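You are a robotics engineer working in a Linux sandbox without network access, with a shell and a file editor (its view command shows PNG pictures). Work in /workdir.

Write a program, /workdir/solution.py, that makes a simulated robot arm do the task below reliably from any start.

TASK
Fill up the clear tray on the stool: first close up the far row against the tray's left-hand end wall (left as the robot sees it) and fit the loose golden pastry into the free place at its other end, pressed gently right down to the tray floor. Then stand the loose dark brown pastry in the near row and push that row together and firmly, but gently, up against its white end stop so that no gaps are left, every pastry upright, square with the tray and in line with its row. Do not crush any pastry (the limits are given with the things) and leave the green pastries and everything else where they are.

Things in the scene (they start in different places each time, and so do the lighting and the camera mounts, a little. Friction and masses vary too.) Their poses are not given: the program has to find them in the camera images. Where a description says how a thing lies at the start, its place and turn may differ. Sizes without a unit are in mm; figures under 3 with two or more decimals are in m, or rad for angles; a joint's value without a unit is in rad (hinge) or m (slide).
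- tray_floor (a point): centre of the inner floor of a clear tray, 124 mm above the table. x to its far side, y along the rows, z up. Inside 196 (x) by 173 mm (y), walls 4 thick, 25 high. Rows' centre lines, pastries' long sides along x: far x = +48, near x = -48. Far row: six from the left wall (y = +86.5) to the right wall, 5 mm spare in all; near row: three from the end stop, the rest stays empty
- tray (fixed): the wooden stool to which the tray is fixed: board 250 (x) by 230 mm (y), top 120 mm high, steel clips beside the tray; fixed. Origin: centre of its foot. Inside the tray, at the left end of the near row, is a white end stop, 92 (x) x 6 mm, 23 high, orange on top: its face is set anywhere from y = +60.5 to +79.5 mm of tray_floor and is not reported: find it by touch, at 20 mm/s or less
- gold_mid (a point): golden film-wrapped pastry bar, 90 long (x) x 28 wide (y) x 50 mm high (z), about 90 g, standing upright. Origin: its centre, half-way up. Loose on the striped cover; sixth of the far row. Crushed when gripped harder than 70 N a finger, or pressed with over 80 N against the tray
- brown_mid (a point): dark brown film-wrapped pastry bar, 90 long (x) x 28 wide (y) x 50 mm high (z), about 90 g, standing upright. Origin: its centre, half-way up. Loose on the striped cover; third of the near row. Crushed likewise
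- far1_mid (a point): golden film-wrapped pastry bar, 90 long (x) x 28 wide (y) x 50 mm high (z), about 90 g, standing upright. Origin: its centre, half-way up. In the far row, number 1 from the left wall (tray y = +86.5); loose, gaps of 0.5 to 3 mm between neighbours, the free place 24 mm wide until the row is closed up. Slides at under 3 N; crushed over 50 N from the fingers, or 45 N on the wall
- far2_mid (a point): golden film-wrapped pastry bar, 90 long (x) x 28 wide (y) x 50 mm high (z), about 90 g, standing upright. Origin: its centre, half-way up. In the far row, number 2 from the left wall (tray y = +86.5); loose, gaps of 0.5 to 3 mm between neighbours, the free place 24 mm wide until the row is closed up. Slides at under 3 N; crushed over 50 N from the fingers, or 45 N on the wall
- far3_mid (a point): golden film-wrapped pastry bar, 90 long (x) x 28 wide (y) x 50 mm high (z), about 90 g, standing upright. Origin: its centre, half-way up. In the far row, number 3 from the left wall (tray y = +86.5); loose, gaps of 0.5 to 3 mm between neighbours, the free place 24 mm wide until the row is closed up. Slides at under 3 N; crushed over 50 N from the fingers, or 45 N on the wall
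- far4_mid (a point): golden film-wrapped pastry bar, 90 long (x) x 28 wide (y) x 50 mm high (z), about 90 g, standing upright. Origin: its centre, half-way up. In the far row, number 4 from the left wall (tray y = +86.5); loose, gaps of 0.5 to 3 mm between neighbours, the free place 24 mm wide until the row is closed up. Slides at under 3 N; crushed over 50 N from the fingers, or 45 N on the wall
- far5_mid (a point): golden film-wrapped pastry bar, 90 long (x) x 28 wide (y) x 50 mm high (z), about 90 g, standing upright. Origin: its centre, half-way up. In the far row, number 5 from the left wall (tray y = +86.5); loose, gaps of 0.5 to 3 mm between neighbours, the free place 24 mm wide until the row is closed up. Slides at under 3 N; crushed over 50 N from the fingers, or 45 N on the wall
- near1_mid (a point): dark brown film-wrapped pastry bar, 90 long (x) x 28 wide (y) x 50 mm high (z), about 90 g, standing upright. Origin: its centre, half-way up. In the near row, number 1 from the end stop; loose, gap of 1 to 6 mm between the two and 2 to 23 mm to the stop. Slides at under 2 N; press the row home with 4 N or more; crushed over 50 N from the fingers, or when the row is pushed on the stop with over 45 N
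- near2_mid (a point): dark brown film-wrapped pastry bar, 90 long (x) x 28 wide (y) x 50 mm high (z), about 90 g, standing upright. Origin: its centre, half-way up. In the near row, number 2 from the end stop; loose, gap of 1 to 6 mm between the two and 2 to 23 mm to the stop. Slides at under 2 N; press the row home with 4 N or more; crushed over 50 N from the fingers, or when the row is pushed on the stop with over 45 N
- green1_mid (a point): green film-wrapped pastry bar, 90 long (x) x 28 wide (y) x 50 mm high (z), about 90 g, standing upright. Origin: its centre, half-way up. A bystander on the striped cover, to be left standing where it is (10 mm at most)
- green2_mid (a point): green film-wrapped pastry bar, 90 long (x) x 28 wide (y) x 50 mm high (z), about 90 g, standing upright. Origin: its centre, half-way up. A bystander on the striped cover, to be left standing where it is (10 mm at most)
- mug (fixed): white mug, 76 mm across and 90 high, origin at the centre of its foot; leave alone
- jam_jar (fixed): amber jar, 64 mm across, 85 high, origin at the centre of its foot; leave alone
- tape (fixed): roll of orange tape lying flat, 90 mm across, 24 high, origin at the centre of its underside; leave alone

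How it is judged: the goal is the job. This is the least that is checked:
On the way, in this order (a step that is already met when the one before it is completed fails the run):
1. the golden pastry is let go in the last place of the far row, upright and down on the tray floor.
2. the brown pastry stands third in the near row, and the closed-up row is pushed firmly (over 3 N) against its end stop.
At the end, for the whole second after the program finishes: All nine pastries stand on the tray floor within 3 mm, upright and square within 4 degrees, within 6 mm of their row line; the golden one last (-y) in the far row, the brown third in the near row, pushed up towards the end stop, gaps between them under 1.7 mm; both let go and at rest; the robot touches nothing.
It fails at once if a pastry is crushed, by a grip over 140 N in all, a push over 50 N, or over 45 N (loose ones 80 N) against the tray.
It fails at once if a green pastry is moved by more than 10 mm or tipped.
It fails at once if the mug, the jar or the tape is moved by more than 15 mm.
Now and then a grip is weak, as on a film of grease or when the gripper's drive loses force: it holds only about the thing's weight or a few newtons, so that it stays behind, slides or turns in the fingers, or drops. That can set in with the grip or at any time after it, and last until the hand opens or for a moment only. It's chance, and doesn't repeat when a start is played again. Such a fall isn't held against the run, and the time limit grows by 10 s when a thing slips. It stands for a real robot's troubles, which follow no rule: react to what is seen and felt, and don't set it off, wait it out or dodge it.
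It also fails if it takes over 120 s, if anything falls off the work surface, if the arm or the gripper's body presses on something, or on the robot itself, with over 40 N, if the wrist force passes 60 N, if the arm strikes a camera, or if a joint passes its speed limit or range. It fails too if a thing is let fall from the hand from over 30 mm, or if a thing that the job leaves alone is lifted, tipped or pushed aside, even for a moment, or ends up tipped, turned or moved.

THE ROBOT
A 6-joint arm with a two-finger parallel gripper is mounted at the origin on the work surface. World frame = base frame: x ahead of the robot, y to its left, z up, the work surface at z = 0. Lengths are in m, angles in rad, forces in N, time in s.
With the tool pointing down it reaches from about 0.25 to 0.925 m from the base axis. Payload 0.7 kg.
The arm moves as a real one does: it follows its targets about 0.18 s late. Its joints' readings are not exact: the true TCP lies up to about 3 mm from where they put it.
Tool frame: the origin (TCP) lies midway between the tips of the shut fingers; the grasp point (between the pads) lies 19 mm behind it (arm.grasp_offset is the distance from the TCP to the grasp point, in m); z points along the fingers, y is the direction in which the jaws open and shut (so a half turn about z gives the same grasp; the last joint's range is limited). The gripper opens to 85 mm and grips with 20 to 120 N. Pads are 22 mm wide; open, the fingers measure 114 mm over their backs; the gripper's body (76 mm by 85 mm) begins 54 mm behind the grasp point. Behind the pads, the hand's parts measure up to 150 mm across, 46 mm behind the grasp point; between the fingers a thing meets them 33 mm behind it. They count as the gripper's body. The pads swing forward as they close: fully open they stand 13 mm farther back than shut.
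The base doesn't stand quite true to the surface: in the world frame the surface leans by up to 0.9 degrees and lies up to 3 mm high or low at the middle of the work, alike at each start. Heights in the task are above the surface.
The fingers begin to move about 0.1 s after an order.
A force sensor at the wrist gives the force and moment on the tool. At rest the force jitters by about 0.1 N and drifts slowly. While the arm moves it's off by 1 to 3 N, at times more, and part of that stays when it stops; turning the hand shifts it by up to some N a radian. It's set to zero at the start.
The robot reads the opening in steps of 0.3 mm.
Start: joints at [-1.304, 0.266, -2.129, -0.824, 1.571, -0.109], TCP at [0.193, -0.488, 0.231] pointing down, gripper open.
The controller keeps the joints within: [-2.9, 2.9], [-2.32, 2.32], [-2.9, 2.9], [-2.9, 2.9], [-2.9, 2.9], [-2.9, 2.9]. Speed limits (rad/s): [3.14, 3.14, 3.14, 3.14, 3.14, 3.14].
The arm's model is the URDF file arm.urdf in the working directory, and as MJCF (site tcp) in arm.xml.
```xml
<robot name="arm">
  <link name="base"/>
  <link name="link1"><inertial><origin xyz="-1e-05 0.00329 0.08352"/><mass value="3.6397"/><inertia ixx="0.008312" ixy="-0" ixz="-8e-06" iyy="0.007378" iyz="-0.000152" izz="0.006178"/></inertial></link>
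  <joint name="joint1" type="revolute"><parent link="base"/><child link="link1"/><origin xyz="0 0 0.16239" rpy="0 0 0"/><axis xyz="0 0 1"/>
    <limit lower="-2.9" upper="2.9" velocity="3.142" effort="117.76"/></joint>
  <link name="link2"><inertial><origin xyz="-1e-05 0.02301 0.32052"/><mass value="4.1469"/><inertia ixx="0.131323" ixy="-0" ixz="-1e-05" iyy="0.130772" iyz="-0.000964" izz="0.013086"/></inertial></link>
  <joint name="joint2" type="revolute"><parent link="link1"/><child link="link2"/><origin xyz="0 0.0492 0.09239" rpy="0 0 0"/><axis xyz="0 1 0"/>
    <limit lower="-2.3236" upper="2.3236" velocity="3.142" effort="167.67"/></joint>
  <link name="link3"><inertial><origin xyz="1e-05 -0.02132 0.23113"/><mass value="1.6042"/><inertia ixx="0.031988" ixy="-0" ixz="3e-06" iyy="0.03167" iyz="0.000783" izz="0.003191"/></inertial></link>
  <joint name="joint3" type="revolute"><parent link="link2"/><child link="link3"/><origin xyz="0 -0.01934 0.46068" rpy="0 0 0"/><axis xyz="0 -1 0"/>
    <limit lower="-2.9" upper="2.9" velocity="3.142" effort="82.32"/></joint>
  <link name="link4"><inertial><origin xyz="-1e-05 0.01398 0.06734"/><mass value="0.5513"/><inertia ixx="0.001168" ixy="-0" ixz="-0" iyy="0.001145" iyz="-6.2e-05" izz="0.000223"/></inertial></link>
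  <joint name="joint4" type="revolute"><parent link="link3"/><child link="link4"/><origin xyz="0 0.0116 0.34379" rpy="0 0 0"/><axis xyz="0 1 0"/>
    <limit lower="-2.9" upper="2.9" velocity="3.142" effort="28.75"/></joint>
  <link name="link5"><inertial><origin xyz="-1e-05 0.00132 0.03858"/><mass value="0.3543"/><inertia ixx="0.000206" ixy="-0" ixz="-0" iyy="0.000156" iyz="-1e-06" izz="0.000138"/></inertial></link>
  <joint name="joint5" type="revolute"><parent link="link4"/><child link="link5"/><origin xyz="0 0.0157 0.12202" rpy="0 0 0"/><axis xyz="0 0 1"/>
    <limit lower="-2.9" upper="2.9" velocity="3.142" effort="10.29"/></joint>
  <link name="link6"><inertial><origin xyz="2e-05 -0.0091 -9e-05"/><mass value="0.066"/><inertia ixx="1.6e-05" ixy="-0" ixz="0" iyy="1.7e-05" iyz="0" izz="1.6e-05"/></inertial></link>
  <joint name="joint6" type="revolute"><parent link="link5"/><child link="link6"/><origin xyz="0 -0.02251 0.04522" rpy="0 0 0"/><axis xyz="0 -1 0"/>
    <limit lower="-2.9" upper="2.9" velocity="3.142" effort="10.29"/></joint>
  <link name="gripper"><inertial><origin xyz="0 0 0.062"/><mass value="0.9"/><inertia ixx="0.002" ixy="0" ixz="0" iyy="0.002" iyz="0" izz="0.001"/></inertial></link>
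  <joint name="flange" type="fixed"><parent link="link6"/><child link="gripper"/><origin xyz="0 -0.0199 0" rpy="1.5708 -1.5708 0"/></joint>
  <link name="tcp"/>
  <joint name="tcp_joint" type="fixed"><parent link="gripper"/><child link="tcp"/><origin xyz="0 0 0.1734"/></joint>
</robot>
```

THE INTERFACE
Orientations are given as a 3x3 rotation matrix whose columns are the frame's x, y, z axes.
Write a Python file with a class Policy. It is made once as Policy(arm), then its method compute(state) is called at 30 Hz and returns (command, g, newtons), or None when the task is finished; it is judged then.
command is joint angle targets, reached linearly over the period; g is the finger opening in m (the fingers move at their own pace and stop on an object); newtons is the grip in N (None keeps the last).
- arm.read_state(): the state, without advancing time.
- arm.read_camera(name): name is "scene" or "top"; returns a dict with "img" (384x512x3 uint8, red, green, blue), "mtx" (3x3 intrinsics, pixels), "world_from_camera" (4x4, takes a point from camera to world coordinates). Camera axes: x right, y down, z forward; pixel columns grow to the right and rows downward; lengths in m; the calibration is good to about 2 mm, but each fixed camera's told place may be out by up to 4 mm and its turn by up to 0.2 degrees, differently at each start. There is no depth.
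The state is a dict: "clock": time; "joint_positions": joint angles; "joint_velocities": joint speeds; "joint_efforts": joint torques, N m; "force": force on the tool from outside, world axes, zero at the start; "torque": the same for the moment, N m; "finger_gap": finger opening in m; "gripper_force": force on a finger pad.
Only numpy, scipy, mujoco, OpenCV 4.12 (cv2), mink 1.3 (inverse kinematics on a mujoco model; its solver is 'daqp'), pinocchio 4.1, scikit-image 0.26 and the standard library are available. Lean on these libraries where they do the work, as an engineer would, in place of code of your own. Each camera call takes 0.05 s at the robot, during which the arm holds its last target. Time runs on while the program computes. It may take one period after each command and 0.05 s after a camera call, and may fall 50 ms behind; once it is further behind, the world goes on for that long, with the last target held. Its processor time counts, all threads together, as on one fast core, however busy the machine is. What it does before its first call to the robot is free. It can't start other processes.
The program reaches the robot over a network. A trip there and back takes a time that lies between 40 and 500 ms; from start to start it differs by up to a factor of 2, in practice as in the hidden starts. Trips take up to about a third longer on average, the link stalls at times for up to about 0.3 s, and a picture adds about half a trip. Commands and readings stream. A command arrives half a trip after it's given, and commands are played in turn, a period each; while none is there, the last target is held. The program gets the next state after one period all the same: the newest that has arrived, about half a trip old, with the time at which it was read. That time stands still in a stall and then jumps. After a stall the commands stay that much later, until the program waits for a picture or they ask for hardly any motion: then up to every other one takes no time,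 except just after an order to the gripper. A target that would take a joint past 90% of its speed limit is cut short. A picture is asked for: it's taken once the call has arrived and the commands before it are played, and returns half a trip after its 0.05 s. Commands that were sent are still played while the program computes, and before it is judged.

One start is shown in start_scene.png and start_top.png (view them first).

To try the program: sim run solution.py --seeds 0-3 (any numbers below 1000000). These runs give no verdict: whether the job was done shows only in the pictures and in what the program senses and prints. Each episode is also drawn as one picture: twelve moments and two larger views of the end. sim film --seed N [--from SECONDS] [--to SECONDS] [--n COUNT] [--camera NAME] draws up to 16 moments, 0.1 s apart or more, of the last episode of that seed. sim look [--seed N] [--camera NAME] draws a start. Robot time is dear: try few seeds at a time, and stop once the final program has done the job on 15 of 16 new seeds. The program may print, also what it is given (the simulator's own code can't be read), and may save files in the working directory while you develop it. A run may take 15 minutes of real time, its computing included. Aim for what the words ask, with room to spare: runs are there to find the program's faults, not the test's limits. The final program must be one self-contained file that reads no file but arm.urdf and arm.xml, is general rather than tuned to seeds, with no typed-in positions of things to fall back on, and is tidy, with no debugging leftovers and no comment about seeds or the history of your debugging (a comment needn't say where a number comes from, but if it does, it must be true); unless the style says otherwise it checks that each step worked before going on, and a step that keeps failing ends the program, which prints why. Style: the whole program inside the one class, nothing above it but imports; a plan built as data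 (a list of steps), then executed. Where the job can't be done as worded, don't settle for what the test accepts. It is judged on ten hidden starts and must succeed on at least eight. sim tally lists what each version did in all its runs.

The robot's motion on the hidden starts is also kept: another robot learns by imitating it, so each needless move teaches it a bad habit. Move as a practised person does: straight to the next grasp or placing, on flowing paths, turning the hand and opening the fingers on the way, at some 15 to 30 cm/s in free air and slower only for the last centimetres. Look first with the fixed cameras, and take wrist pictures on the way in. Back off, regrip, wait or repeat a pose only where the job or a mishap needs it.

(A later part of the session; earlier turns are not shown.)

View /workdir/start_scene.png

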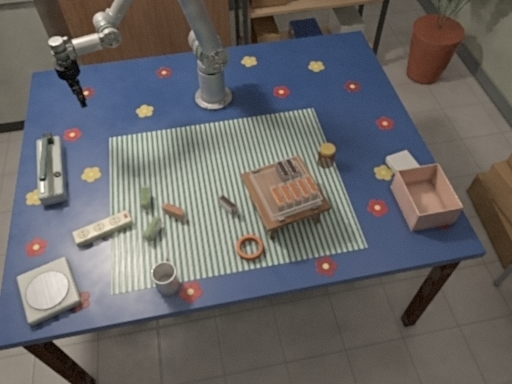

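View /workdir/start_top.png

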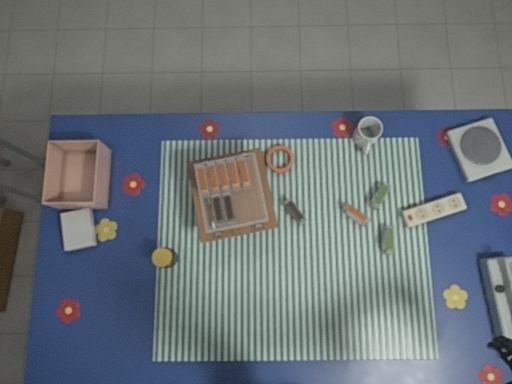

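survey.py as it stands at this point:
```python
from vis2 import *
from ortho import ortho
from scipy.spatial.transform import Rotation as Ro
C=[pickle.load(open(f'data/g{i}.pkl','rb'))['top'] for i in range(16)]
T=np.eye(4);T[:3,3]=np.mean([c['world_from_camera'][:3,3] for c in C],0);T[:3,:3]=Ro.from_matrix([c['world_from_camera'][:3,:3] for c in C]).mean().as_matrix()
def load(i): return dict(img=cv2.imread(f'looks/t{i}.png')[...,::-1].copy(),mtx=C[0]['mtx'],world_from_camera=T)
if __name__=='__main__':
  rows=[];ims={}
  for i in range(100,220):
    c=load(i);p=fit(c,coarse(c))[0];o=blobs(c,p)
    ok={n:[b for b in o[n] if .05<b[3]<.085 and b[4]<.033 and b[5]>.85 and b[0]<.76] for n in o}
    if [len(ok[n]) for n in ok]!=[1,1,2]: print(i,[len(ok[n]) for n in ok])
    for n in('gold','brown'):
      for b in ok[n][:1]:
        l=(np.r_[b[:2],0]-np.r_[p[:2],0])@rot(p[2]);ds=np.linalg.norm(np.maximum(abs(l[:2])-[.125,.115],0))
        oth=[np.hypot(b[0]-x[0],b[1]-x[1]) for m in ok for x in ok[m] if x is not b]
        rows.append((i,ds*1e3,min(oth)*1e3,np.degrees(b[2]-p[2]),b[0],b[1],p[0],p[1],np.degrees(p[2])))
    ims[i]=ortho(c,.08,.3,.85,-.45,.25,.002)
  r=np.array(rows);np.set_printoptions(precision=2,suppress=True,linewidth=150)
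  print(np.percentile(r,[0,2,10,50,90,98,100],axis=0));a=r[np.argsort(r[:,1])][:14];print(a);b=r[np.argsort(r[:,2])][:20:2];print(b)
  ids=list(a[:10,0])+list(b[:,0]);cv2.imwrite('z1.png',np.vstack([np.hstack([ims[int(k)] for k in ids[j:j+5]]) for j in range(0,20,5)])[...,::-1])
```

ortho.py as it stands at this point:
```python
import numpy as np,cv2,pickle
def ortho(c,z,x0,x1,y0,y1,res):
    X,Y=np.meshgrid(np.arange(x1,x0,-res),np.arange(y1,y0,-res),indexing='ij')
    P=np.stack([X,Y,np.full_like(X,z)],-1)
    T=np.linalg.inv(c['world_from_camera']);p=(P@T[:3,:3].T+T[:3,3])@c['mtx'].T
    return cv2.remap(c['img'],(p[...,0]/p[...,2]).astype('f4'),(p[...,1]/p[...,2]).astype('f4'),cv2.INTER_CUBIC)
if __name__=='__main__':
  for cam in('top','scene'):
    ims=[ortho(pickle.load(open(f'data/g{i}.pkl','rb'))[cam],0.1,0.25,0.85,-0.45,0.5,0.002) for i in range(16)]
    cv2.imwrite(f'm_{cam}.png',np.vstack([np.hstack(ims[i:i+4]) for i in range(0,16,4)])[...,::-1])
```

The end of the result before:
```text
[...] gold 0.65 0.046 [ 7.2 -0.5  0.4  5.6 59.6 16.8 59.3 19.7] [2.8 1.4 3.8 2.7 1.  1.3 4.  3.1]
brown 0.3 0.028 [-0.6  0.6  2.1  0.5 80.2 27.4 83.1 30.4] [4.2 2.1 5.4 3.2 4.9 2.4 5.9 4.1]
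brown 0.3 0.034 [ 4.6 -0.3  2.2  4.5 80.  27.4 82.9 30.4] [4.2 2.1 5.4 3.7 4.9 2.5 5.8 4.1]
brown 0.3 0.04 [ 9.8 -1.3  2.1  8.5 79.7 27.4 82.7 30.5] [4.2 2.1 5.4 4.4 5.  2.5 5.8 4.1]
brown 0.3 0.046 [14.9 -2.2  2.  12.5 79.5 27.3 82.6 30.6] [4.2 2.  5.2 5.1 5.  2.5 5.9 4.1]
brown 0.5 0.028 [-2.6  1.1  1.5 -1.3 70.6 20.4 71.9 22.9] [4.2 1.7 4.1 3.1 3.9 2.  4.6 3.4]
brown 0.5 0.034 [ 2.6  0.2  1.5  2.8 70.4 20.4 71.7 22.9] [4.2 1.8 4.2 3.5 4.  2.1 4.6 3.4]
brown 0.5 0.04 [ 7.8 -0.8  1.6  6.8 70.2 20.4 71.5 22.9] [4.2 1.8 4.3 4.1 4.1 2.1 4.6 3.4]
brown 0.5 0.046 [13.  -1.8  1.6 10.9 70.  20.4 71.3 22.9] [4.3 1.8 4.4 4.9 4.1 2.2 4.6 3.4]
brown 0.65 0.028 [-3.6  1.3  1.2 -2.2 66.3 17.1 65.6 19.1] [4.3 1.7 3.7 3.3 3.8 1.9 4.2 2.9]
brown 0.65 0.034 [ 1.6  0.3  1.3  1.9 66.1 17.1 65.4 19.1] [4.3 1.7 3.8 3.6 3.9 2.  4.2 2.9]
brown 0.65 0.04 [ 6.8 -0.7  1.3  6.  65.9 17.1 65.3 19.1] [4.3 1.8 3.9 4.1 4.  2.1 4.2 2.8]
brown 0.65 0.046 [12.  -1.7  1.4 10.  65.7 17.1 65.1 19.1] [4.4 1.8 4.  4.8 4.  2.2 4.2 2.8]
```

```bash
cd /workdir; cat > solution.py <<'E'
import itertools
from collections import deque, namedtuple

import cv2
import mink
import mujoco
import numpy as np
from scipy.optimize import least_squares
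from scipy.spatial.transform import Rotation


class Policy:
    """Fills the pastry tray: the golden pastry into the far row, the brown one into the near row.

    A hand pose is (x, y, z, yaw, roll, pitch) of the TCP. With all angles zero the fingers point
    down and the jaws open along y; roll is about the pastry's long side, pitch about the jaws' axis.
    Steps and motions are generators that yield once per control period.
    """

    class Mishap(Exception):
        """A step did not have the effect it should."""

    Step = namedtuple("Step", "name action args resume_at")
    Box = namedtuple("Box", "centre yaw half")

    PERIOD = 1 / 30
    TRIES = 4

    # The things, in m. Places in the tray are in the frame of the tray's floor.
    LENGTH, WIDTH, HEIGHT = 0.090, 0.028, 0.050
    BOARD_HALF, BOARD_TOP = np.array([0.125, 0.115]), 0.120
    FLOOR, WALL_HEIGHT, END_WALL = 0.124, 0.025, 0.0865
    FAR_ROW, NEAR_ROW = 0.048, -0.048
    FREE_PLACE = 0.024
    STOP_RANGE = (0.0605, 0.0795)
    # Lean of the work surface in the base frame, found by touch: z = a + b x + c y.
    SURFACE = (-0.0046, 0.0065, 0.0068)
    # Height above a pastry's foot at which the top camera sees the middle of its colour.
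    COLOUR_HEIGHT = {"gold": 0.042, "brown": 0.036, "green": 0.044}

    # The hand.
    PAD_HALF = 0.011
    GRIP_FORCE = 35.0
    GRIP_DEPTH = {"gold": 0.015, "brown": 0.022}
    OPEN_GAP, RELEASE_GAP = 0.048, 0.034

    # Motion.
    SPEED, ACCELERATION = 0.28, 0.7
    METRES_PER_RADIAN = 0.14
    BUMP_FORCE = 9.0

    def __init__(self, arm):
        self.arm = arm
        model = mujoco.MjModel.from_xml_path("arm.xml")
        self.sensed = mink.Configuration(model)
        self.aimed = mink.Configuration(model)
        self.tcp_task = mink.FrameTask("tcp", "site", position_cost=1.0, orientation_cost=0.3)
        self.limits = [mink.ConfigurationLimit(model)]

        self.plan = [
            self.Step("survey", self.survey, (), "survey"),
            self.Step("find gold", self.find, ("gold",), "find gold"),
            self.Step("pick gold", self.pick, ("gold",), "find gold"),
            self.Step("close far row", self.close_far_row, (), "find gold"),
            self.Step("fit gold", self.fit_gold, (), "find gold"),
            self.Step("press gold", self.press_gold, (), "press gold"),
            self.Step("find brown", self.find, ("brown",), "find brown"),
            self.Step("pick brown", self.pick, ("brown",), "find brown"),
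            self.Step("stand brown", self.stand_brown, (), "find brown"),
            self.Step("push near row", self.push_near_row, (), "push near row"),
            self.Step("inspect", self.inspect, (), "push near row"),
        ]
        self.runner = None
        self.forces = deque(maxlen=3)
        self.gap = 0.085
        self.tray = None                # pose of the tray's floor, as the camera sees it
        self.loose = {}                 # poses of the pastries on the cover, likewise
        self.bystanders = []
        self.shift = np.zeros(3)        # from the camera's coordinates to the arm's
        self.grip = None                # pose of the hand relative to the held pastry's foot

    # ------------------------------------------------------------------ running the plan

    def compute(self, state):
        self.state = state
        self.pose = self.forward(state["joint_positions"])
        self.forces.append(state["force"])
        self.force = np.mean(self.forces, axis=0)
        if self.runner is None:
            self.aimed.update(state["joint_positions"])
            self.target = self.pose.copy()
            self.runner = self.execute()
        try:
            next(self.runner)
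        except StopIteration:
            return None
        return self.inverse(self.target), self.gap, self.GRIP_FORCE

    def execute(self):
        names = [step.name for step in self.plan]
        failures = dict.fromkeys(names, 0)
        index = 0
        while index < len(self.plan):
            step = self.step = self.plan[index]
            try:
                yield from step.action(*step.args)
                index += 1
            except self.Mishap as mishap:
                failures[step.name] += 1
                print(f"{self.state['clock']:.1f} s, {step.name}: {mishap}")
                if failures[step.name] >= self.TRIES:
                    print(f"Giving up: '{step.name}' failed {self.TRIES} times.")
                    return
                yield from self.stand_clear()
                index = names.index(step.resume_at)
        print("The tray is filled.")

    # ------------------------------------------------------------------ steps

    def survey(self):
        """Find the tray and everything on the cover."""
        view = self.look()
        self.tray = self.find_tray(view)
        self.find_loose(view)
        yield

    def find(self, kind):
        """Make sure that the pastry's place is known, looking again if it has been handled."""
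        if kind not in self.loose:
            self.find_loose(self.look())
            yield
        if kind not in self.loose:
            raise self.Mishap(f"no {kind} pastry is seen standing on the cover")

    def pick(self, kind):
        seen = self.loose.pop(kind)
        grasp = self.choose_grasp(seen, self.GRIP_DEPTH[kind])
        self.gap = self.OPEN_GAP
        here = self.target
        leave = [here, here + [0, 0, 0.035, 0, 0, 0]] if self.over_stool(here) else [here]
        yield from self.glide(self.route(leave, [], grasp))
        yield from self.pause(0.1)
        self.gap = 0.0
        yield from self.pause(0.25)
        self.calibrate(self.look())
        yield from self.wait_for(self.holding, 0.6)
        if not self.holding():
            raise self.Mishap("the fingers did not close firmly on the pastry")
        offset = (self.pose[:3] - self.shift - seen[:3]) @ self.turn(self.pose[3])
        self.grip = np.array([offset[0], 0, offset[2], 0, 0, grasp[5]])

    def close_far_row(self):
        """Bring the golden pastry in over the right wall and push the row together with its side."""
        height = self.WALL_HEIGHT + 0.005
        first_touch = -self.END_WALL + self.FREE_PLACE - self.WIDTH / 2
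        home = self.END_WALL - 5.5 * self.WIDTH
        way_in = [self.carrying(self.FAR_ROW, first_touch - 0.045, height + 0.020),
                  self.carrying(self.FAR_ROW, first_touch - 0.008, height)]
        yield from self.glide(self.route([], way_in, self.target, outward=True), end_speed=0.02)
        yield from self.glide([self.target, self.carrying(self.FAR_ROW, home - 0.004, height)],
                              speed=0.02, start_speed=0.02)
        if not (yield from self.feel(self.along_rows(), 0.011, force=4.0, lead=0.0022)):
            raise self.Mishap("the far row did not come up against the wall")
        yield from self.pause(0.2)
        error = self.in_tray(self.pose)[1] - home
        self.note("row", error)
        if abs(error) > 0.007:
            raise self.Mishap(f"the far row stopped {error * 1000:+.0f} mm from its place")
        self.shift += error * self.along_rows()

    def fit_gold(self):
        """Lower the pastry along its neighbour until the fingers are just above the row, and let go."""
        tips = self.in_tray(self.target)[2] - self.PAD_HALF * abs(np.sin(self.target[5]))
        if (yield from self.feel([0, 0, -1], tips - self.HEIGHT - 0.003, force=6.0, lead=0.004, speed=0.010)):
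            raise self.Mishap("the pastry did not go into its place")
        yield from self.pause(0.2)
        yield from self.release()

    def press_gold(self):
        """Press the golden pastry down with the shut fingers."""
        self.gap = 0.0
        yield from self.pause(0.2)
        if not (yield from self.feel([0, 0, -1], 0.010, force=3.0, lead=0.0015)):
            raise self.Mishap("the golden pastry is not in its place")
        yield from self.pause(0.2)
        error = self.in_tray(self.pose)[2] - self.HEIGHT
        self.note("top", error)
        if abs(error) > 0.005:
            raise self.Mishap(f"the golden pastry's top is {error * 1000:+.0f} mm off")
        self.shift[2] += error

    def stand_brown(self):
        """Stand the brown pastry in the near row, with room for the fingers on either side."""
        y = self.brown_place()
        way_in = [self.carrying(self.NEAR_ROW, y, self.HEIGHT + 0.035),
                  self.carrying(self.NEAR_ROW, y, 0.003)]
        yield from self.glide(self.route([], way_in, self.target, outward=True))
        yield from self.feel([0, 0, -1], 0.007, force=2.5, lead=0.0015)
        self.note("floor", self.in_tray(self.pose)[2] - self.grip[2])
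        yield from self.release()

    def push_near_row(self):
        """Push the row home with the flat side of the shut fingers, low down."""
        behind = self.brown_place() - self.WIDTH / 2 - self.PAD_HALF - 0.005
        nearest, farthest = np.array(self.STOP_RANGE) - 3 * self.WIDTH - self.PAD_HALF
        over, low, turned = self.HEIGHT + 0.014, 0.012, np.pi / 2
        rise = self.target.copy()
        rise[2] = self.at(0, 0, over)[2]

        def shut_once_clear():
            if self.in_tray(self.target)[2] > self.HEIGHT + 0.008:
                self.gap = 0.0

        yield from self.glide([self.target, rise, self.at(self.NEAR_ROW, behind, over, turned),
                               self.at(self.NEAR_ROW, behind, low, turned)],
                              rounding=0.010, meanwhile=shut_once_clear)
        yield from self.glide([self.target, self.at(self.NEAR_ROW, nearest - 0.004, low, turned)], speed=0.018)
        if not (yield from self.feel(self.along_rows(), farthest - nearest + 0.009, force=4.0, lead=0.0026)):
            raise self.Mishap("the near row did not come up against the end stop")
        yield from self.pause(0.4)
        self.note("stop", self.in_tray(self.pose)[1] - nearest)

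    def inspect(self):
        """Withdraw and check the tray in the picture."""
        here = self.in_tray(self.target)
        turned = self.target[3] - self.tray[3]
        yield from self.glide([self.target, self.at(here[0], here[1] - 0.016, here[2], turned),
                               self.at(here[0], here[1] - 0.020, 0.085, turned),
                               self.at(here[0] - 0.03, -0.20, 0.11, turned)], rounding=0.02)
        yield from self.pause(0.2)
        self.look()

    def release(self):
        self.grip = None
        self.gap = self.RELEASE_GAP
        yield from self.pause(0.3)

    def stand_clear(self):
        """After a mishap: let go and get out of the camera's way."""
        self.target = self.pose.copy()
        yield from self.release()
        up = self.target.copy()
        up[2] = 0.25
        yield from self.glide([self.target, up, np.array([0.3, -0.3, 0.25, 0, 0, 0])], guarded=False)
        yield from self.pause(0.3)

    def calibrate(self, view):
        pass

    def note(self, *args):
        pass

    # ------------------------------------------------------------------ frames and kinematics

    @staticmethod
    def turn(yaw):
        c, s = np.cos(yaw), np.sin(yaw)
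        return np.array([[c, -s, 0], [s, c, 0], [0, 0, 1]])

    @staticmethod
    def attitude(pose):
        """Rotation of the hand from pointing straight down; its z axis runs from the tips to the wrist."""
        return Rotation.from_euler("ZXY", np.asarray(pose)[..., 3:]).as_matrix()

    def forward(self, joints):
        self.sensed.update(joints)
        tcp = self.sensed.get_transform_frame_to_world("tcp", "site")
        upright = tcp.rotation().as_matrix() * [1, -1, -1]
        return np.r_[tcp.translation(), Rotation.from_matrix(upright).as_euler("ZXY")]

    def inverse(self, pose):
        rotation = mink.SO3.from_matrix(self.attitude(pose) * [1, -1, -1])
        self.tcp_task.set_target(mink.SE3.from_rotation_and_translation(rotation, pose[:3]))
        for _ in range(2):
            step = mink.solve_ik(self.aimed, [self.tcp_task], 1.0, "daqp", 1e-8, limits=self.limits)
            self.aimed.integrate_inplace(step, 1.0)
        return self.aimed.q

    def surface(self, x, y):
        return self.SURFACE[0] + self.SURFACE[1] * x + self.SURFACE[2] * y

    def at(self, x, y, z, yaw=0.0):
        """Hand pose for a place in the tray."""
        position = self.tray[:3] + self.shift + self.turn(self.tray[3]) @ [x, y, z]
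        return np.r_[position, self.tray[3] + yaw, 0, 0]

    def carrying(self, x, y, z):
        """Hand pose that puts the held pastry's foot at a place in the tray."""
        return self.at(x + self.grip[0], y, z + self.grip[2]) + [0, 0, 0, 0, 0, self.grip[5]]

    def in_tray(self, pose):
        return (pose[:3] - self.tray[:3] - self.shift) @ self.turn(self.tray[3])

    def along_rows(self):
        return self.turn(self.tray[3])[:, 1]

    def over_stool(self, pose):
        return np.all(np.abs(self.in_tray(pose)[:2]) < self.BOARD_HALF)

    def brown_place(self):
        """As far right in the near row as leaves the shut fingers room to get behind the pastry."""
        return -self.END_WALL + 2 * self.PAD_HALF + 0.0105 + self.WIDTH / 2

    def holding(self):
        return abs(self.state["finger_gap"] - self.WIDTH) < 0.005 and \
            self.state["gripper_force"] > 0.5 * self.GRIP_FORCE

    # ------------------------------------------------------------------ keeping clear of things

    def obstacles(self):
        def on_stool(x, y, z, half):
            return self.Box(self.at(x, y, z - self.FLOOR)[:3], self.tray[3], half)

        boxes = [on_stool(0, 0, self.BOARD_TOP - 0.010, (*self.BOARD_HALF, 0.010)),
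                 on_stool(0, 0, 0.135, (0.108, 0.091, 0.014)),
                 on_stool(0, 0.012, 0.150, (0.095, 0.075, 0.025))]
        boxes += [on_stool(x, y, 0.05, (0.018, 0.018, 0.05)) for x in (-0.1, 0.1) for y in (-0.09, 0.09)]
        seen = self.bystanders + [self.pastry_box(pose) for pose in self.loose.values()]
        return boxes + [box._replace(centre=box.centre + self.shift) for box in seen]

    def pastry_box(self, pose):
        return self.Box(pose[:3] + [0, 0, self.HEIGHT / 2], pose[3],
                        (self.LENGTH / 2, self.WIDTH / 2, self.HEIGHT / 2))

    def hand_outline(self):
        """Points on the outside of the hand, and of the pastry in it, in the hand's upright frame."""
        half_gap = (self.OPEN_GAP if self.grip is None else self.WIDTH) / 2
        knuckle = 0.056 + 0.45 * half_gap
        heights = np.arange(0, 0.111, 0.01)
        across = np.interp(heights, (0, 0.012, 0.028, 0.04, 0.062, 0.09, 0.11),
                           (*(half_gap + np.array([0.007, 0.014, 0.015, 0.024])), knuckle, knuckle, 0.045))
        thick = np.interp(heights, (0.035, 0.06), (self.PAD_HALF, 0.016))
        points = [(i * x, j * y, z) for x, y, z in zip(thick, across, heights) for i in (-1, 1) for j in (-1, 1)]
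        points += [(0.040 * np.cos(a), 0.044 * np.sin(a), z)
                   for a in np.arange(12) * np.pi / 6 for z in (0.073, 0.09, 0.11, 0.14, 0.17)]
        if self.grip is not None:
            corners = itertools.product(np.linspace(-0.5, 0.5, 5) * self.LENGTH,
                                        (-self.WIDTH / 2, self.WIDTH / 2), (0, 0.02, 0.04))
            points += list((np.array(list(corners)) - self.grip[:3]) @ self.attitude(self.grip))
        return np.array(points)

    def clearance(self, poses, outline, boxes):
        """Least distance from the hand to any obstacle, for each pose."""
        points = np.einsum("nij,pj->npi", self.attitude(poses), outline) + poses[:, None, :3]
        least = np.full(len(poses), np.inf)
        for box in boxes:
            beyond = np.abs((points - box.centre) @ self.turn(box.yaw)) - box.half
            distance = np.linalg.norm(np.maximum(beyond, 0), axis=2) + np.minimum(beyond.max(axis=2), 0)
            least = np.minimum(least, distance.min(axis=1))
        return least

    def backed_off(self, pose, distance):
        return pose + np.r_[distance * self.attitude(pose)[:, 2], 0, 0, 0]

    def choose_grasp(self, seen, depth):
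        """The most upright grasp across the pastry's top that keeps the hand clear of its neighbours."""
        yaw = self.tray[3] + (seen[3] - self.tray[3] + np.pi / 2) % np.pi - np.pi / 2
        outline, boxes = self.hand_outline(), self.obstacles()
        tilts = sorted(itertools.product(range(-36, 37, 6), range(-30, 31, 10)),
                       key=lambda tilt: 2.5 * abs(tilt[0]) + abs(tilt[1]))
        best, best_room = None, -np.inf
        for roll, pitch in np.radians(tilts):
            sunk = depth + self.WIDTH / 2 * abs(np.sin(roll))
            middle = seen[:3] + self.shift + [0, 0, self.HEIGHT - sunk / 2]
            grasp = self.backed_off(np.r_[middle, yaw, roll, pitch], -sunk / 2)
            way_in = np.linspace(grasp, self.backed_off(grasp, 0.12), 9)
            room = self.clearance(way_in, outline, boxes).min()
            if room > best_room + 0.002:
                best, best_room = grasp, room
            if best_room > 0.006:
                break
        return best

    def route(self, leave, arrive, grasp, outward=False):
        """Waypoints between the tray side and a grasp on the cover, as low as is safely possible."""
        outline, boxes = self.hand_outline(), self.obstacles()
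        far = arrive[::-1] if outward else leave
        best, best_room = None, -np.inf
        for rise in (0.10, 0.13, 0.16, 0.19, 0.22):
            points = far + [self.backed_off(grasp, rise), grasp]
            path = self.rounded(points, 0.06)[0][::6]
            between = (np.linalg.norm(path[:, :3] - grasp[:3], axis=1) > 0.06) & \
                      (np.linalg.norm(path[:, :3] - far[0][:3], axis=1) > 0.06)
            room = self.clearance(path[between], outline, boxes).min()
            if room > best_room + 0.002:
                best, best_room = points, room
            if best_room > 0.015:
                break
        return best[::-1] if outward else best

    # ------------------------------------------------------------------ motions

    def rounded(self, points, rounding):
        """The path through the waypoints with its corners cut, evenly sampled; and the sample spacing."""
        scale = np.repeat([1, self.METRES_PER_RADIAN], 3)
        points = np.array(points) * scale
        legs = np.linalg.norm(np.diff(points, axis=0), axis=1) + 1e-9
        u = np.linspace(0, 1, 40)[:, None]
        path = [points[:1]]
        for i in range(1, len(points) - 1):
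            enter = points[i] + (points[i - 1] - points[i]) * min(0.5, rounding / legs[i - 1])
            leave = points[i] + (points[i + 1] - points[i]) * min(0.5, rounding / legs[i])
            path.append((1 - u) ** 2 * enter + 2 * u * (1 - u) * points[i] + u ** 2 * leave)
        path = np.vstack(path + [points[-1:]])
        length = np.r_[0, np.cumsum(np.linalg.norm(np.diff(path, axis=0), axis=1))]
        even = np.linspace(0, length[-1], max(int(length[-1] / 0.0015), 12))
        return np.stack([np.interp(even, length, axis) for axis in path.T], axis=1) / scale, even[1] + 1e-9

    def glide(self, points, speed=SPEED, start_speed=0.0, end_speed=0.0, rounding=0.06,
              meanwhile=None, guarded=True):
        """Move smoothly through the waypoints, easing off over the last centimetres."""
        path, spacing = self.rounded(points, rounding)
        bend = np.linalg.norm(np.diff(path[:, :3], 2, axis=0), axis=1) / spacing ** 2
        to_go = spacing * np.arange(len(path))[::-1]
        limit = np.minimum(speed, 0.02 + 4 * to_go)
        limit[1:-1] = np.minimum(limit[1:-1], np.sqrt(self.ACCELERATION / (bend + 1e-6)))
        limit[0], limit[-1] = start_speed, end_speed
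        gain = 2 * self.ACCELERATION * spacing
        for i in range(1, len(path)):
            limit[i] = min(limit[i], np.sqrt(limit[i - 1] ** 2 + gain))
        for i in reversed(range(len(path) - 1)):
            limit[i] = min(limit[i], np.sqrt(limit[i + 1] ** 2 + gain))
        times = np.r_[0, np.cumsum(2 * spacing / (limit[1:] + limit[:-1]))]
        for time in np.arange(self.PERIOD, times[-1] + self.PERIOD, self.PERIOD):
            self.target = np.array([np.interp(time, times, axis) for axis in path.T])
            if meanwhile:
                meanwhile()
            yield
            if guarded:
                self.check_grip()

    def feel(self, direction, reach, force, lead, speed=0.007):
        """Creep along a direction until something resists; returns whether it did.

        Readings come late, so the target is kept within `lead` of the last known position:
        that bounds the force with which the arm can press before it hears of the contact.
        """
        direction = np.asarray(direction, float)
        start, gone, slack = self.target.copy(), 0.0, 0.0
        free = self.force
        progress = deque(maxlen=12)
        while True:
            progress.append((self.pose[:3] - start[:3]) @ direction)
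            if (free - self.force) @ direction > force:
                return True
            if progress[-1] < -0.001:
                free = free + 0.2 * (self.force - free)
            stuck = len(progress) == progress.maxlen and progress[-1] - progress[0] < 0.0002
            slack = slack + 0.001 * self.PERIOD if stuck else max(slack - 0.0005 * self.PERIOD, 0)
            gone = max(gone, min(gone + speed * self.PERIOD, progress[-1] + lead + slack, reach))
            if gone >= reach and (stuck or progress[-1] > reach - 0.002):
                return False
            self.target = start + np.r_[gone * direction, 0, 0, 0]
            yield
            self.check_grip()

    def check_grip(self):
        if self.grip is not None and self.state["finger_gap"] < self.WIDTH - 0.008:
            raise self.Mishap("the pastry slipped out of the fingers")

    def pause(self, seconds):
        for _ in range(round(seconds / self.PERIOD)):
            yield

    def wait_for(self, condition, seconds):
        for _ in range(round(seconds / self.PERIOD)):
            yield
            if condition():
                return

    # ------------------------------------------------------------------ seeing

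    def look(self):
        """A picture from the top camera, with its red and yellow tints relative to the brightness."""
        view = dict(self.arm.read_camera("top"))
        red, green, blue = cv2.split(view["img"].astype(np.float32) + 4)
        bright = cv2.GaussianBlur(green, (0, 0), 2)
        view.update(red=(red - green) / bright, yellow=(green - blue) / bright, wood=red - green, light=green)
        return view

    @staticmethod
    def grid(xs, ys, z=0.0):
        return np.stack(np.broadcast_arrays(xs[:, None], ys[None, :], z), axis=-1)

    @staticmethod
    def sample(view, channel, points):
        """The picture's values where these world points are seen."""
        camera = view["world_from_camera"]
        pixels = (points - camera[:3, 3]) @ camera[:3, :3] @ view["mtx"].T
        return cv2.remap(view[channel], (pixels[..., :2] / pixels[..., 2:]).astype(np.float32), None,
                         cv2.INTER_LINEAR)

    def find_tray(self, view):
        """Pose (x, y, z, yaw) of the tray's floor, from the outline of the stool's board."""
        xs, ys = np.arange(0.2, 0.95, 0.005), np.arange(-0.5, 0.62, 0.005)
        red = np.clip(self.sample(view, "red", self.grid(xs, ys, self.BOARD_TOP)), -0.1, 0.2)
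        window = self.grid(*[np.arange(-38, 39) * 0.005] * 2)
        yaws = np.radians(np.arange(-30, 31, 3))
        scores = []
        for yaw in yaws:
            outside = (np.abs(window @ self.turn(yaw))[..., :2] - self.BOARD_HALF).max(axis=-1)
            rim = -np.sign(outside) * (np.abs(outside) < 0.02)
            scores.append(cv2.filter2D(red, -1, (rim / np.abs(rim).sum()).astype(np.float32)))
        k, i, j = np.unravel_index(np.argmax(scores), np.shape(scores))
        if scores[k][i, j] < 0.05:
            raise self.Mishap("the stool is not seen")

        board = np.array([xs[i], ys[j], self.surface(xs[i], ys[j]) + self.BOARD_TOP, yaws[k]])
        across, along = np.arange(-0.012, 0.0121, 0.0005), np.linspace(-0.104, 0.104, 96)
        for _ in range(2):
            rows, offsets = [], []
            for axis, side in itertools.product((0, 1), (-1, 1)):
                strip = self.grid(along, side * (self.BOARD_HALF[axis] + across))
                strip = strip[..., [1, 0, 2]] if axis == 0 else strip
                wood = self.sample(view, "wood", strip @ self.turn(board[3]).T + board[:3])
                fall = -np.gradient(wood.reshape(8, 12, -1).mean(axis=1), axis=1)
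                fall = np.maximum(fall - 0.5 * fall.max(axis=1, keepdims=True), 0)
                offsets += list(fall @ across / (fall.sum(axis=1) + 1e-9))
                for place in along.reshape(8, 12).mean(axis=1):
                    rows.append((side, 0, -side * place, 1, 0) if axis == 0 else (0, side, side * place, 0, 1))
            rows, offsets = np.array(rows), np.array(offsets)
            dx, dy, dyaw, _, _ = least_squares(lambda p: 1000 * (rows @ p - offsets), np.zeros(5),
                                               loss="cauchy", f_scale=0.5).x
            board += np.r_[self.turn(board[3]) @ [dx, dy, 0], dyaw]
        return board + [0, 0, self.FLOOR - self.BOARD_TOP, 0]

    def find_loose(self, view):
        """Find the pastries and the mug on the striped cover by their tint against it."""
        cell, level = 0.003, 0.04
        xs, ys = np.arange(0.2, 0.9, cell), np.arange(-0.55, 0.55, cell)
        points = self.grid(xs, ys, level)
        red, yellow = self.sample(view, "red", points), self.sample(view, "yellow", points)
        eye = view["world_from_camera"][:3, 3]
        on_board = eye + (points - eye) * (eye[2] - self.BOARD_TOP) / (eye[2] - level) - self.tray[:3]
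        hidden = (np.abs(on_board @ self.turn(self.tray[3]))[..., :2] < self.BOARD_HALF + 0.005).all(axis=-1)
        cover = ((cv2.blur(red, (7, 7)) < -0.03) & (cv2.blur(yellow, (7, 7)) > -0.03)).astype(np.float32)
        on_cover = cv2.blur(np.maximum(cover, hidden), (45, 45)) > 0.3
        share = cv2.blur(cover, (51, 51)) + 1e-6
        red, yellow = ((tint - cv2.blur(tint * cover, (51, 51)) / share) * ~hidden for tint in (red, yellow))
        coloured = cv2.dilate(np.clip((np.abs(yellow) - 0.045) / 0.03, 0, 1), np.ones((3, 3)))
        likeness = {"gold": np.clip(np.minimum(red / 0.3, (yellow + 0.02) / 0.06), 0, 1),
                    "brown": np.clip(np.minimum(red / 0.1, 1) - coloured, 0, 1),
                    "green": np.clip(np.minimum(yellow / 0.15, (0.12 - red) / 0.08), 0, 1)}

        window = self.grid(*[np.arange(-20, 21) * cell] * 2)
        yaws = np.radians(np.arange(-90, 90, 15))
        shapes = []
        for yaw in yaws:
            u, v, _ = np.moveaxis(window @ self.turn(yaw), -1, 0)
            around = ((abs(u) > 0.046) | (abs(v) > 0.020)) & (abs(u) < 0.058) & (abs(v) < 0.034)
            parts = [(abs(u) < 0.034) & (abs(v) < 0.010)] + [around & (w > 0) for w in (u, -u, v, -v)]
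            shapes.append([part.astype(np.float32) / part.sum() for part in parts])

        def bars(kind, count):
            image = np.pad(likeness[kind], 20)
            scores = np.array([cv2.filter2D(likeness[kind], -1, bar - 0.375 * sum(halves))
                               for bar, *halves in shapes]) * on_cover
            found = []
            for _ in range(count + 3):
                k, i, j = np.unravel_index(scores.argmax(), scores.shape)
                bar, *halves = (np.sum(part * image[i:i + 41, j:j + 41]) for part in shapes[k])
                found.append((bar - 1.5 * max(halves), np.array([xs[i], ys[j], self.surface(xs[i], ys[j]), yaws[k]])))
                scores[:, max(i - 12, 0):i + 12, max(j - 12, 0):j + 12] = -1
            found.sort(key=lambda candidate: -candidate[0])
            self.note(kind, [round(float(f[0]), 2) for f in found])
            return [pose for score, pose in found[:count] if score > 0.4]

        self.loose = {kind: self.centre_on(view, "red", pose, self.COLOUR_HEIGHT[kind])
                      for kind in ("gold", "brown") for pose in bars(kind, 1)}
        if not self.bystanders:
            self.bystanders = [self.pastry_box(self.centre_on(view, "yellow", pose, self.COLOUR_HEIGHT["green"]))
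                               for pose in bars("green", 2)]
            disc = (np.linalg.norm(window, axis=-1) < 0.04).astype(np.float32)
            plain = np.clip(red / 0.06, 0, 1) * (np.abs(yellow) < 0.06)
            mugs = cv2.filter2D(plain, -1, disc / disc.sum()) * on_cover
            i, j = np.unravel_index(mugs.argmax(), mugs.shape)
            self.note("mug", [xs[i], ys[j], mugs.max()])
            if mugs[i, j] > 0.6:
                self.bystanders += [self.Box(np.array([xs[i], ys[j], 0.045]), yaw, (0.042, 0.042, 0.045))
                                    for yaw in (0, np.pi / 4)]

    def centre_on(self, view, channel, pose, height, half=(0.056, 0.026)):
        """Refine a pastry's pose (x, y, z, yaw) from the moments of its patch of colour."""
        pose = pose.copy()
        window = self.grid(*(np.arange(-h, h + 1e-4, 0.001) for h in half), height)
        for _ in range(3):
            tint = self.sample(view, channel, window @ self.turn(pose[3]).T + pose[:3])
            low, high = np.percentile(tint, (20, 92))
            m = cv2.moments(np.clip(((tint - low) / (high - low) - 0.45) / 0.4, 0, 1).astype(np.float32))
            centre = np.array([m["m01"], m["m10"]]) / m["m00"] * 0.001 - half
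            pose[:3] += self.turn(pose[3]) @ np.r_[centre, 0]
            pose[3] += 0.5 * np.arctan2(2 * m["mu11"], m["mu02"] - m["mu20"])
        return pose
E
cat > devtail.py <<'E'

import pickle, hashlib
_P=Policy
class Policy(_P):
    def __init__(s,arm):
        super().__init__(arm); s.log=[]; s.pics=[]; s.notes=[]
    def note(s,k,v):
        s.notes.append((k,v)); print('  note %.1f'%s.state['clock'],k,np.round(np.array(v)*(1e3 if np.ndim(v)==0 or k[0]=='_' else 1),2),s.force.round(1))
    def look(s):
        v=super().look(); st=s.arm.read_state()
        s.pics.append(dict(img=v['img'],mtx=v['mtx'],world_from_camera=v['world_from_camera'],tag=s.step.name,q=st['joint_positions'],t=st['clock'])); return v
    def compute(s,st):
        try: r=super().compute(st)
        except Exception:
            s.dump(); raise
        s.log.append(dict(st,tag=s.step.name,cmd=s.target.copy(),pos=s.pose,g=s.gap,shift=s.shift.copy(),grip=None if s.grip is None else s.grip.copy()))
        if r is None or len(s.log)%900==0: s.dump()
        return r
    def dump(s):
        n='%d_%d'%tuple(s.tray[:2]*1e3); pickle.dump((s.log,s.pics,s.tray,s.notes),open('runs/%s.pkl'%n,'wb')); print('  saved',n)
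E
mkdir -p runs; cat > offl.py <<'E'
import numpy as np,pickle,time,solution
from survey import load
class Arm:
    def read_camera(s,n): return s.c
class P(solution.Policy):
    def note(s,k,v): s.N[k]=v
np.set_printoptions(precision=2,suppress=True,linewidth=150)
S=[];D=pickle.load(open('det.pkl','rb'))
for i in list(range(16))+list(range(100,220)):
    a=Arm();a.c=load(i) if i>99 else pickle.load(open(f'data/g{i}.pkl','rb'))['top']
    p=P(a);p.N={};t=time.process_time();list(p.survey());t=time.process_time()-t
    S.append([*p.N['gold'][:2],*p.N['brown'][:2],*p.N['green'][1:3],*p.N['mug'],t])
    for k in('gold','brown'):
        if k not in p.loose: print(i,'missing',k,p.N);continue
        s=p.loose.pop(k)
        if np.linalg.norm(s[:2]-D[i][1][k][0,:2])>.01: print(i,'differs',k)
        t=time.process_time();g=p.choose_grasp(s,p.GRIP_DEPTH[k]);t=time.process_time()-t
        room=p.clearance(np.linspace(g,p.backed_off(g,.12),9),p.hand_outline(),p.obstacles()).min()
        if abs(g[4:]).max()>0 or room<.006: print(i,k,np.degrees(g[4:]),'room %.1f t %.2f'%(room*1e3,t),p.in_tray(s)*1e3)
print(np.percentile(S,[0,2,50,98,100],axis=0))
E
python offl.py
```

```text
15 brown [12. 30.] room 7.7 t 0.04 [  -9.51 -162.7  -125.3 ]
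114 gold [ 0. 10.] room 8.7 t 0.00 [-118.92 -163.46 -125.86]
118 brown [0. 0.] room -16.5 t 0.11 [  38.99 -193.24 -125.12]
137 differs gold
137 gold [ 0. 30.] room 9.3 t 0.02 [ 123.55 -130.46 -123.92]
148 brown [ -6. -10.] room 6.4 t 0.01 [  72.02 -510.15 -126.69]
166 differs brown
166 brown [ 0. 30.] room 9.3 t 0.02 [  66.07 -134.52 -124.89]
168 gold [ 12. -10.] room 7.7 t 0.03 [ -10.84 -322.07 -126.11]
181 differs gold
181 gold [ 0. 20.] room 8.5 t 0.01 [  92.88 -148.3  -124.37]
191 gold [  0. -30.] room 11.4 t 0.02 [  60.5  -374.76 -126.13]
206 brown [ 0. 10.] room 11.1 t 0.00 [  25.53 -439.37 -126.86]
[[ 0.64  0.33  0.64  0.13  0.55  0.21  0.57 -0.43  0.64  0.24]
 [ 0.77  0.34  0.69  0.14  0.68  0.22  0.71 -0.31  0.73  0.24]
 [ 0.89  0.4   0.85  0.33  0.92  0.27  0.78 -0.22  0.96  0.27]
 [ 0.92  0.6   0.89  0.57  0.96  0.32  0.88 -0.12  1.    0.33]
 [ 0.94  0.68  0.91  0.6   0.96  0.36  0.9  -0.05  1.    0.33]]
```

```bash
cd /workdir; python - <<'E'
s=open('solution.py').read()
s=s.replace('''        eye = view["world_from_camera"][:3, 3]
        on_board = eye + (points - eye) * (eye[2] - self.BOARD_TOP) / (eye[2] - level) - self.tray[:3]
''','''        on_board = self.in_line(view, points, self.BOARD_TOP) - self.tray[:3]
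''')
s=s.replace('''    def find_tray(self, view):''','''    @staticmethod
    def in_line(view, points, z):
        """Where the lines of sight to these points cross the height z."""
        eye = view["world_from_camera"][:3, 3]
        return eye + (points - eye) * (eye[2] - z) / (eye[2] - points[..., 2:])

    def find_tray(self, view):''')
a=s.index('        coloured = cv2.dilate');b=s.index('        window = self.grid(*[np.arange(-20, 21)')
s=s[:a]+'''        coloured = cv2.dilate(np.clip((np.abs(yellow) - 0.045) / 0.03, 0, 1), np.ones((3, 3)))
        tints = {"gold": red / 0.3 * np.clip((yellow + 0.02) / 0.06, 0, 1),
                 "brown": red / 0.1 * (1 - coloured),
                 "green": yellow / 0.15 * np.clip((0.12 - red) / 0.08, 0, 1)}

'''+s[b:]
a=s.index('        def bars(kind');b=s.index('            disc = ')
s=s[:a]+'''        def bars(kind, count):
            def tint_at(places):
                cells = (self.in_line(view, places, level)[..., 1::-1] - [ys[0], xs[0]]) / cell
                return cv2.remap(tints[kind], cells.astype(np.float32), None, cv2.INTER_LINEAR)

            likeness = np.clip(tints[kind], 0, 1)
            padded = np.pad(likeness, 20)
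            scores = np.array([cv2.filter2D(likeness, -1, bar - 0.375 * sum(halves))
                               for bar, *halves in shapes]) * on_cover
            found = []
            for _ in range(count + 3):
                k, i, j = np.unravel_index(scores.argmax(), scores.shape)
                bar, *halves = (np.sum(part * padded[i:i + 41, j:j + 41]) for part in shapes[k])
                found.append((bar - 1.5 * max(halves), xs[i], ys[j], yaws[k]))
                scores[:, max(i - 12, 0):i + 12, max(j - 12, 0):j + 12] = -1
            self.note(kind, sorted([round(float(f[0]), 2) for f in found])[::-1])
            return [self.centre_on(tint_at, np.array([x, y, self.surface(x, y), yaw]), self.COLOUR_HEIGHT[kind])
                    for score, x, y, yaw in sorted(found, reverse=True)[:count] if score > 0.45]

        self.loose = {kind: pose for kind in ("gold", "brown") for pose in bars(kind, 1)}
        if not self.bystanders:
            self.bystanders = [self.pastry_box(pose) for pose in bars("green", 2)]
'''+s[b:]
s=s.replace('def centre_on(self, view, channel, pose','def centre_on(self, tint_at, pose').replace('self.sample(view, channel, window @ self.turn(pose[3]).T + pose[:3])','tint_at(window @ self.turn(pose[3]).T + pose[:3])')
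open('solution.py','w').write(s)
E
cat >> offl.py <<'E'
import cv2
from ortho import ortho
ims=[]
for i in (118,148,168,191,206,137,166,181):
    a=Arm();a.c=load(i);p=P(a);p.N={};list(p.survey());im=ortho(a.c,.045,.35,.9,-.5,.15,.0015)
    for b in p.obstacles():
        q=np.array([[1,1,0],[1,-1,0],[-1,-1,0],[-1,1,0]])*b.half@p.turn(b.yaw).T+b.centre
        cv2.polylines(im,[np.c_[(.15-q[:,1])/.0015,(.9-q[:,0])/.0015].astype('i4')],True,(255,0,0))
    ims.append(im)
cv2.imwrite('z1.png',np.vstack([np.hstack(ims[:4]),np.hstack(ims[4:])])[...,::-1])
E
python offl.py
```

View /workdir/z1.png

```text
15 brown [24.  0.] room 6.3 t 0.04 [  -7.81 -164.95 -125.3 ]
114 gold [ 0. 20.] room 12.9 t 0.01 [-118.77 -165.38 -125.86]
118 brown [0. 0.] room -16.1 t 0.09 [  39.3  -193.89 -125.14]
137 gold [ 0. 20.] room 11.6 t 0.01 [ 140.69 -144.59 -123.92]
148 brown [ -6. -10.] room 6.7 t 0.01 [  71.72 -509.77 -126.69]
153 gold [ 0. 10.] room 17.1 t 0.00 [-134.74 -158.64 -125.93]
168 gold [ 12. -10.] room 7.6 t 0.02 [ -11.08 -322.09 -126.11]
181 gold [ 0. 30.] room 12.0 t 0.02 [ 100.39 -160.2  -124.37]
191 gold [  0. -30.] room 11.5 t 0.01 [  60.41 -374.78 -126.13]
206 brown [ 0. 10.] room 11.1 t 0.00 [  25.68 -439.96 -126.86]
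[[ 0.68  0.36  0.64  0.22  0.55  0.21  0.57 -0.43  0.64  0.24]
 [ 0.83  0.37  0.69  0.29  0.68  0.22  0.71 -0.31  0.73  0.24]
 [ 0.94  0.43  0.85  0.43  0.92  0.27  0.78 -0.22  0.96  0.26]
 [ 0.96  0.62  0.89  0.6   0.96  0.53  0.88 -0.12  1.    0.32]
 [ 0.97  0.65  0.91  0.61  0.96  0.62  0.9  -0.05  1.    0.32]]
```

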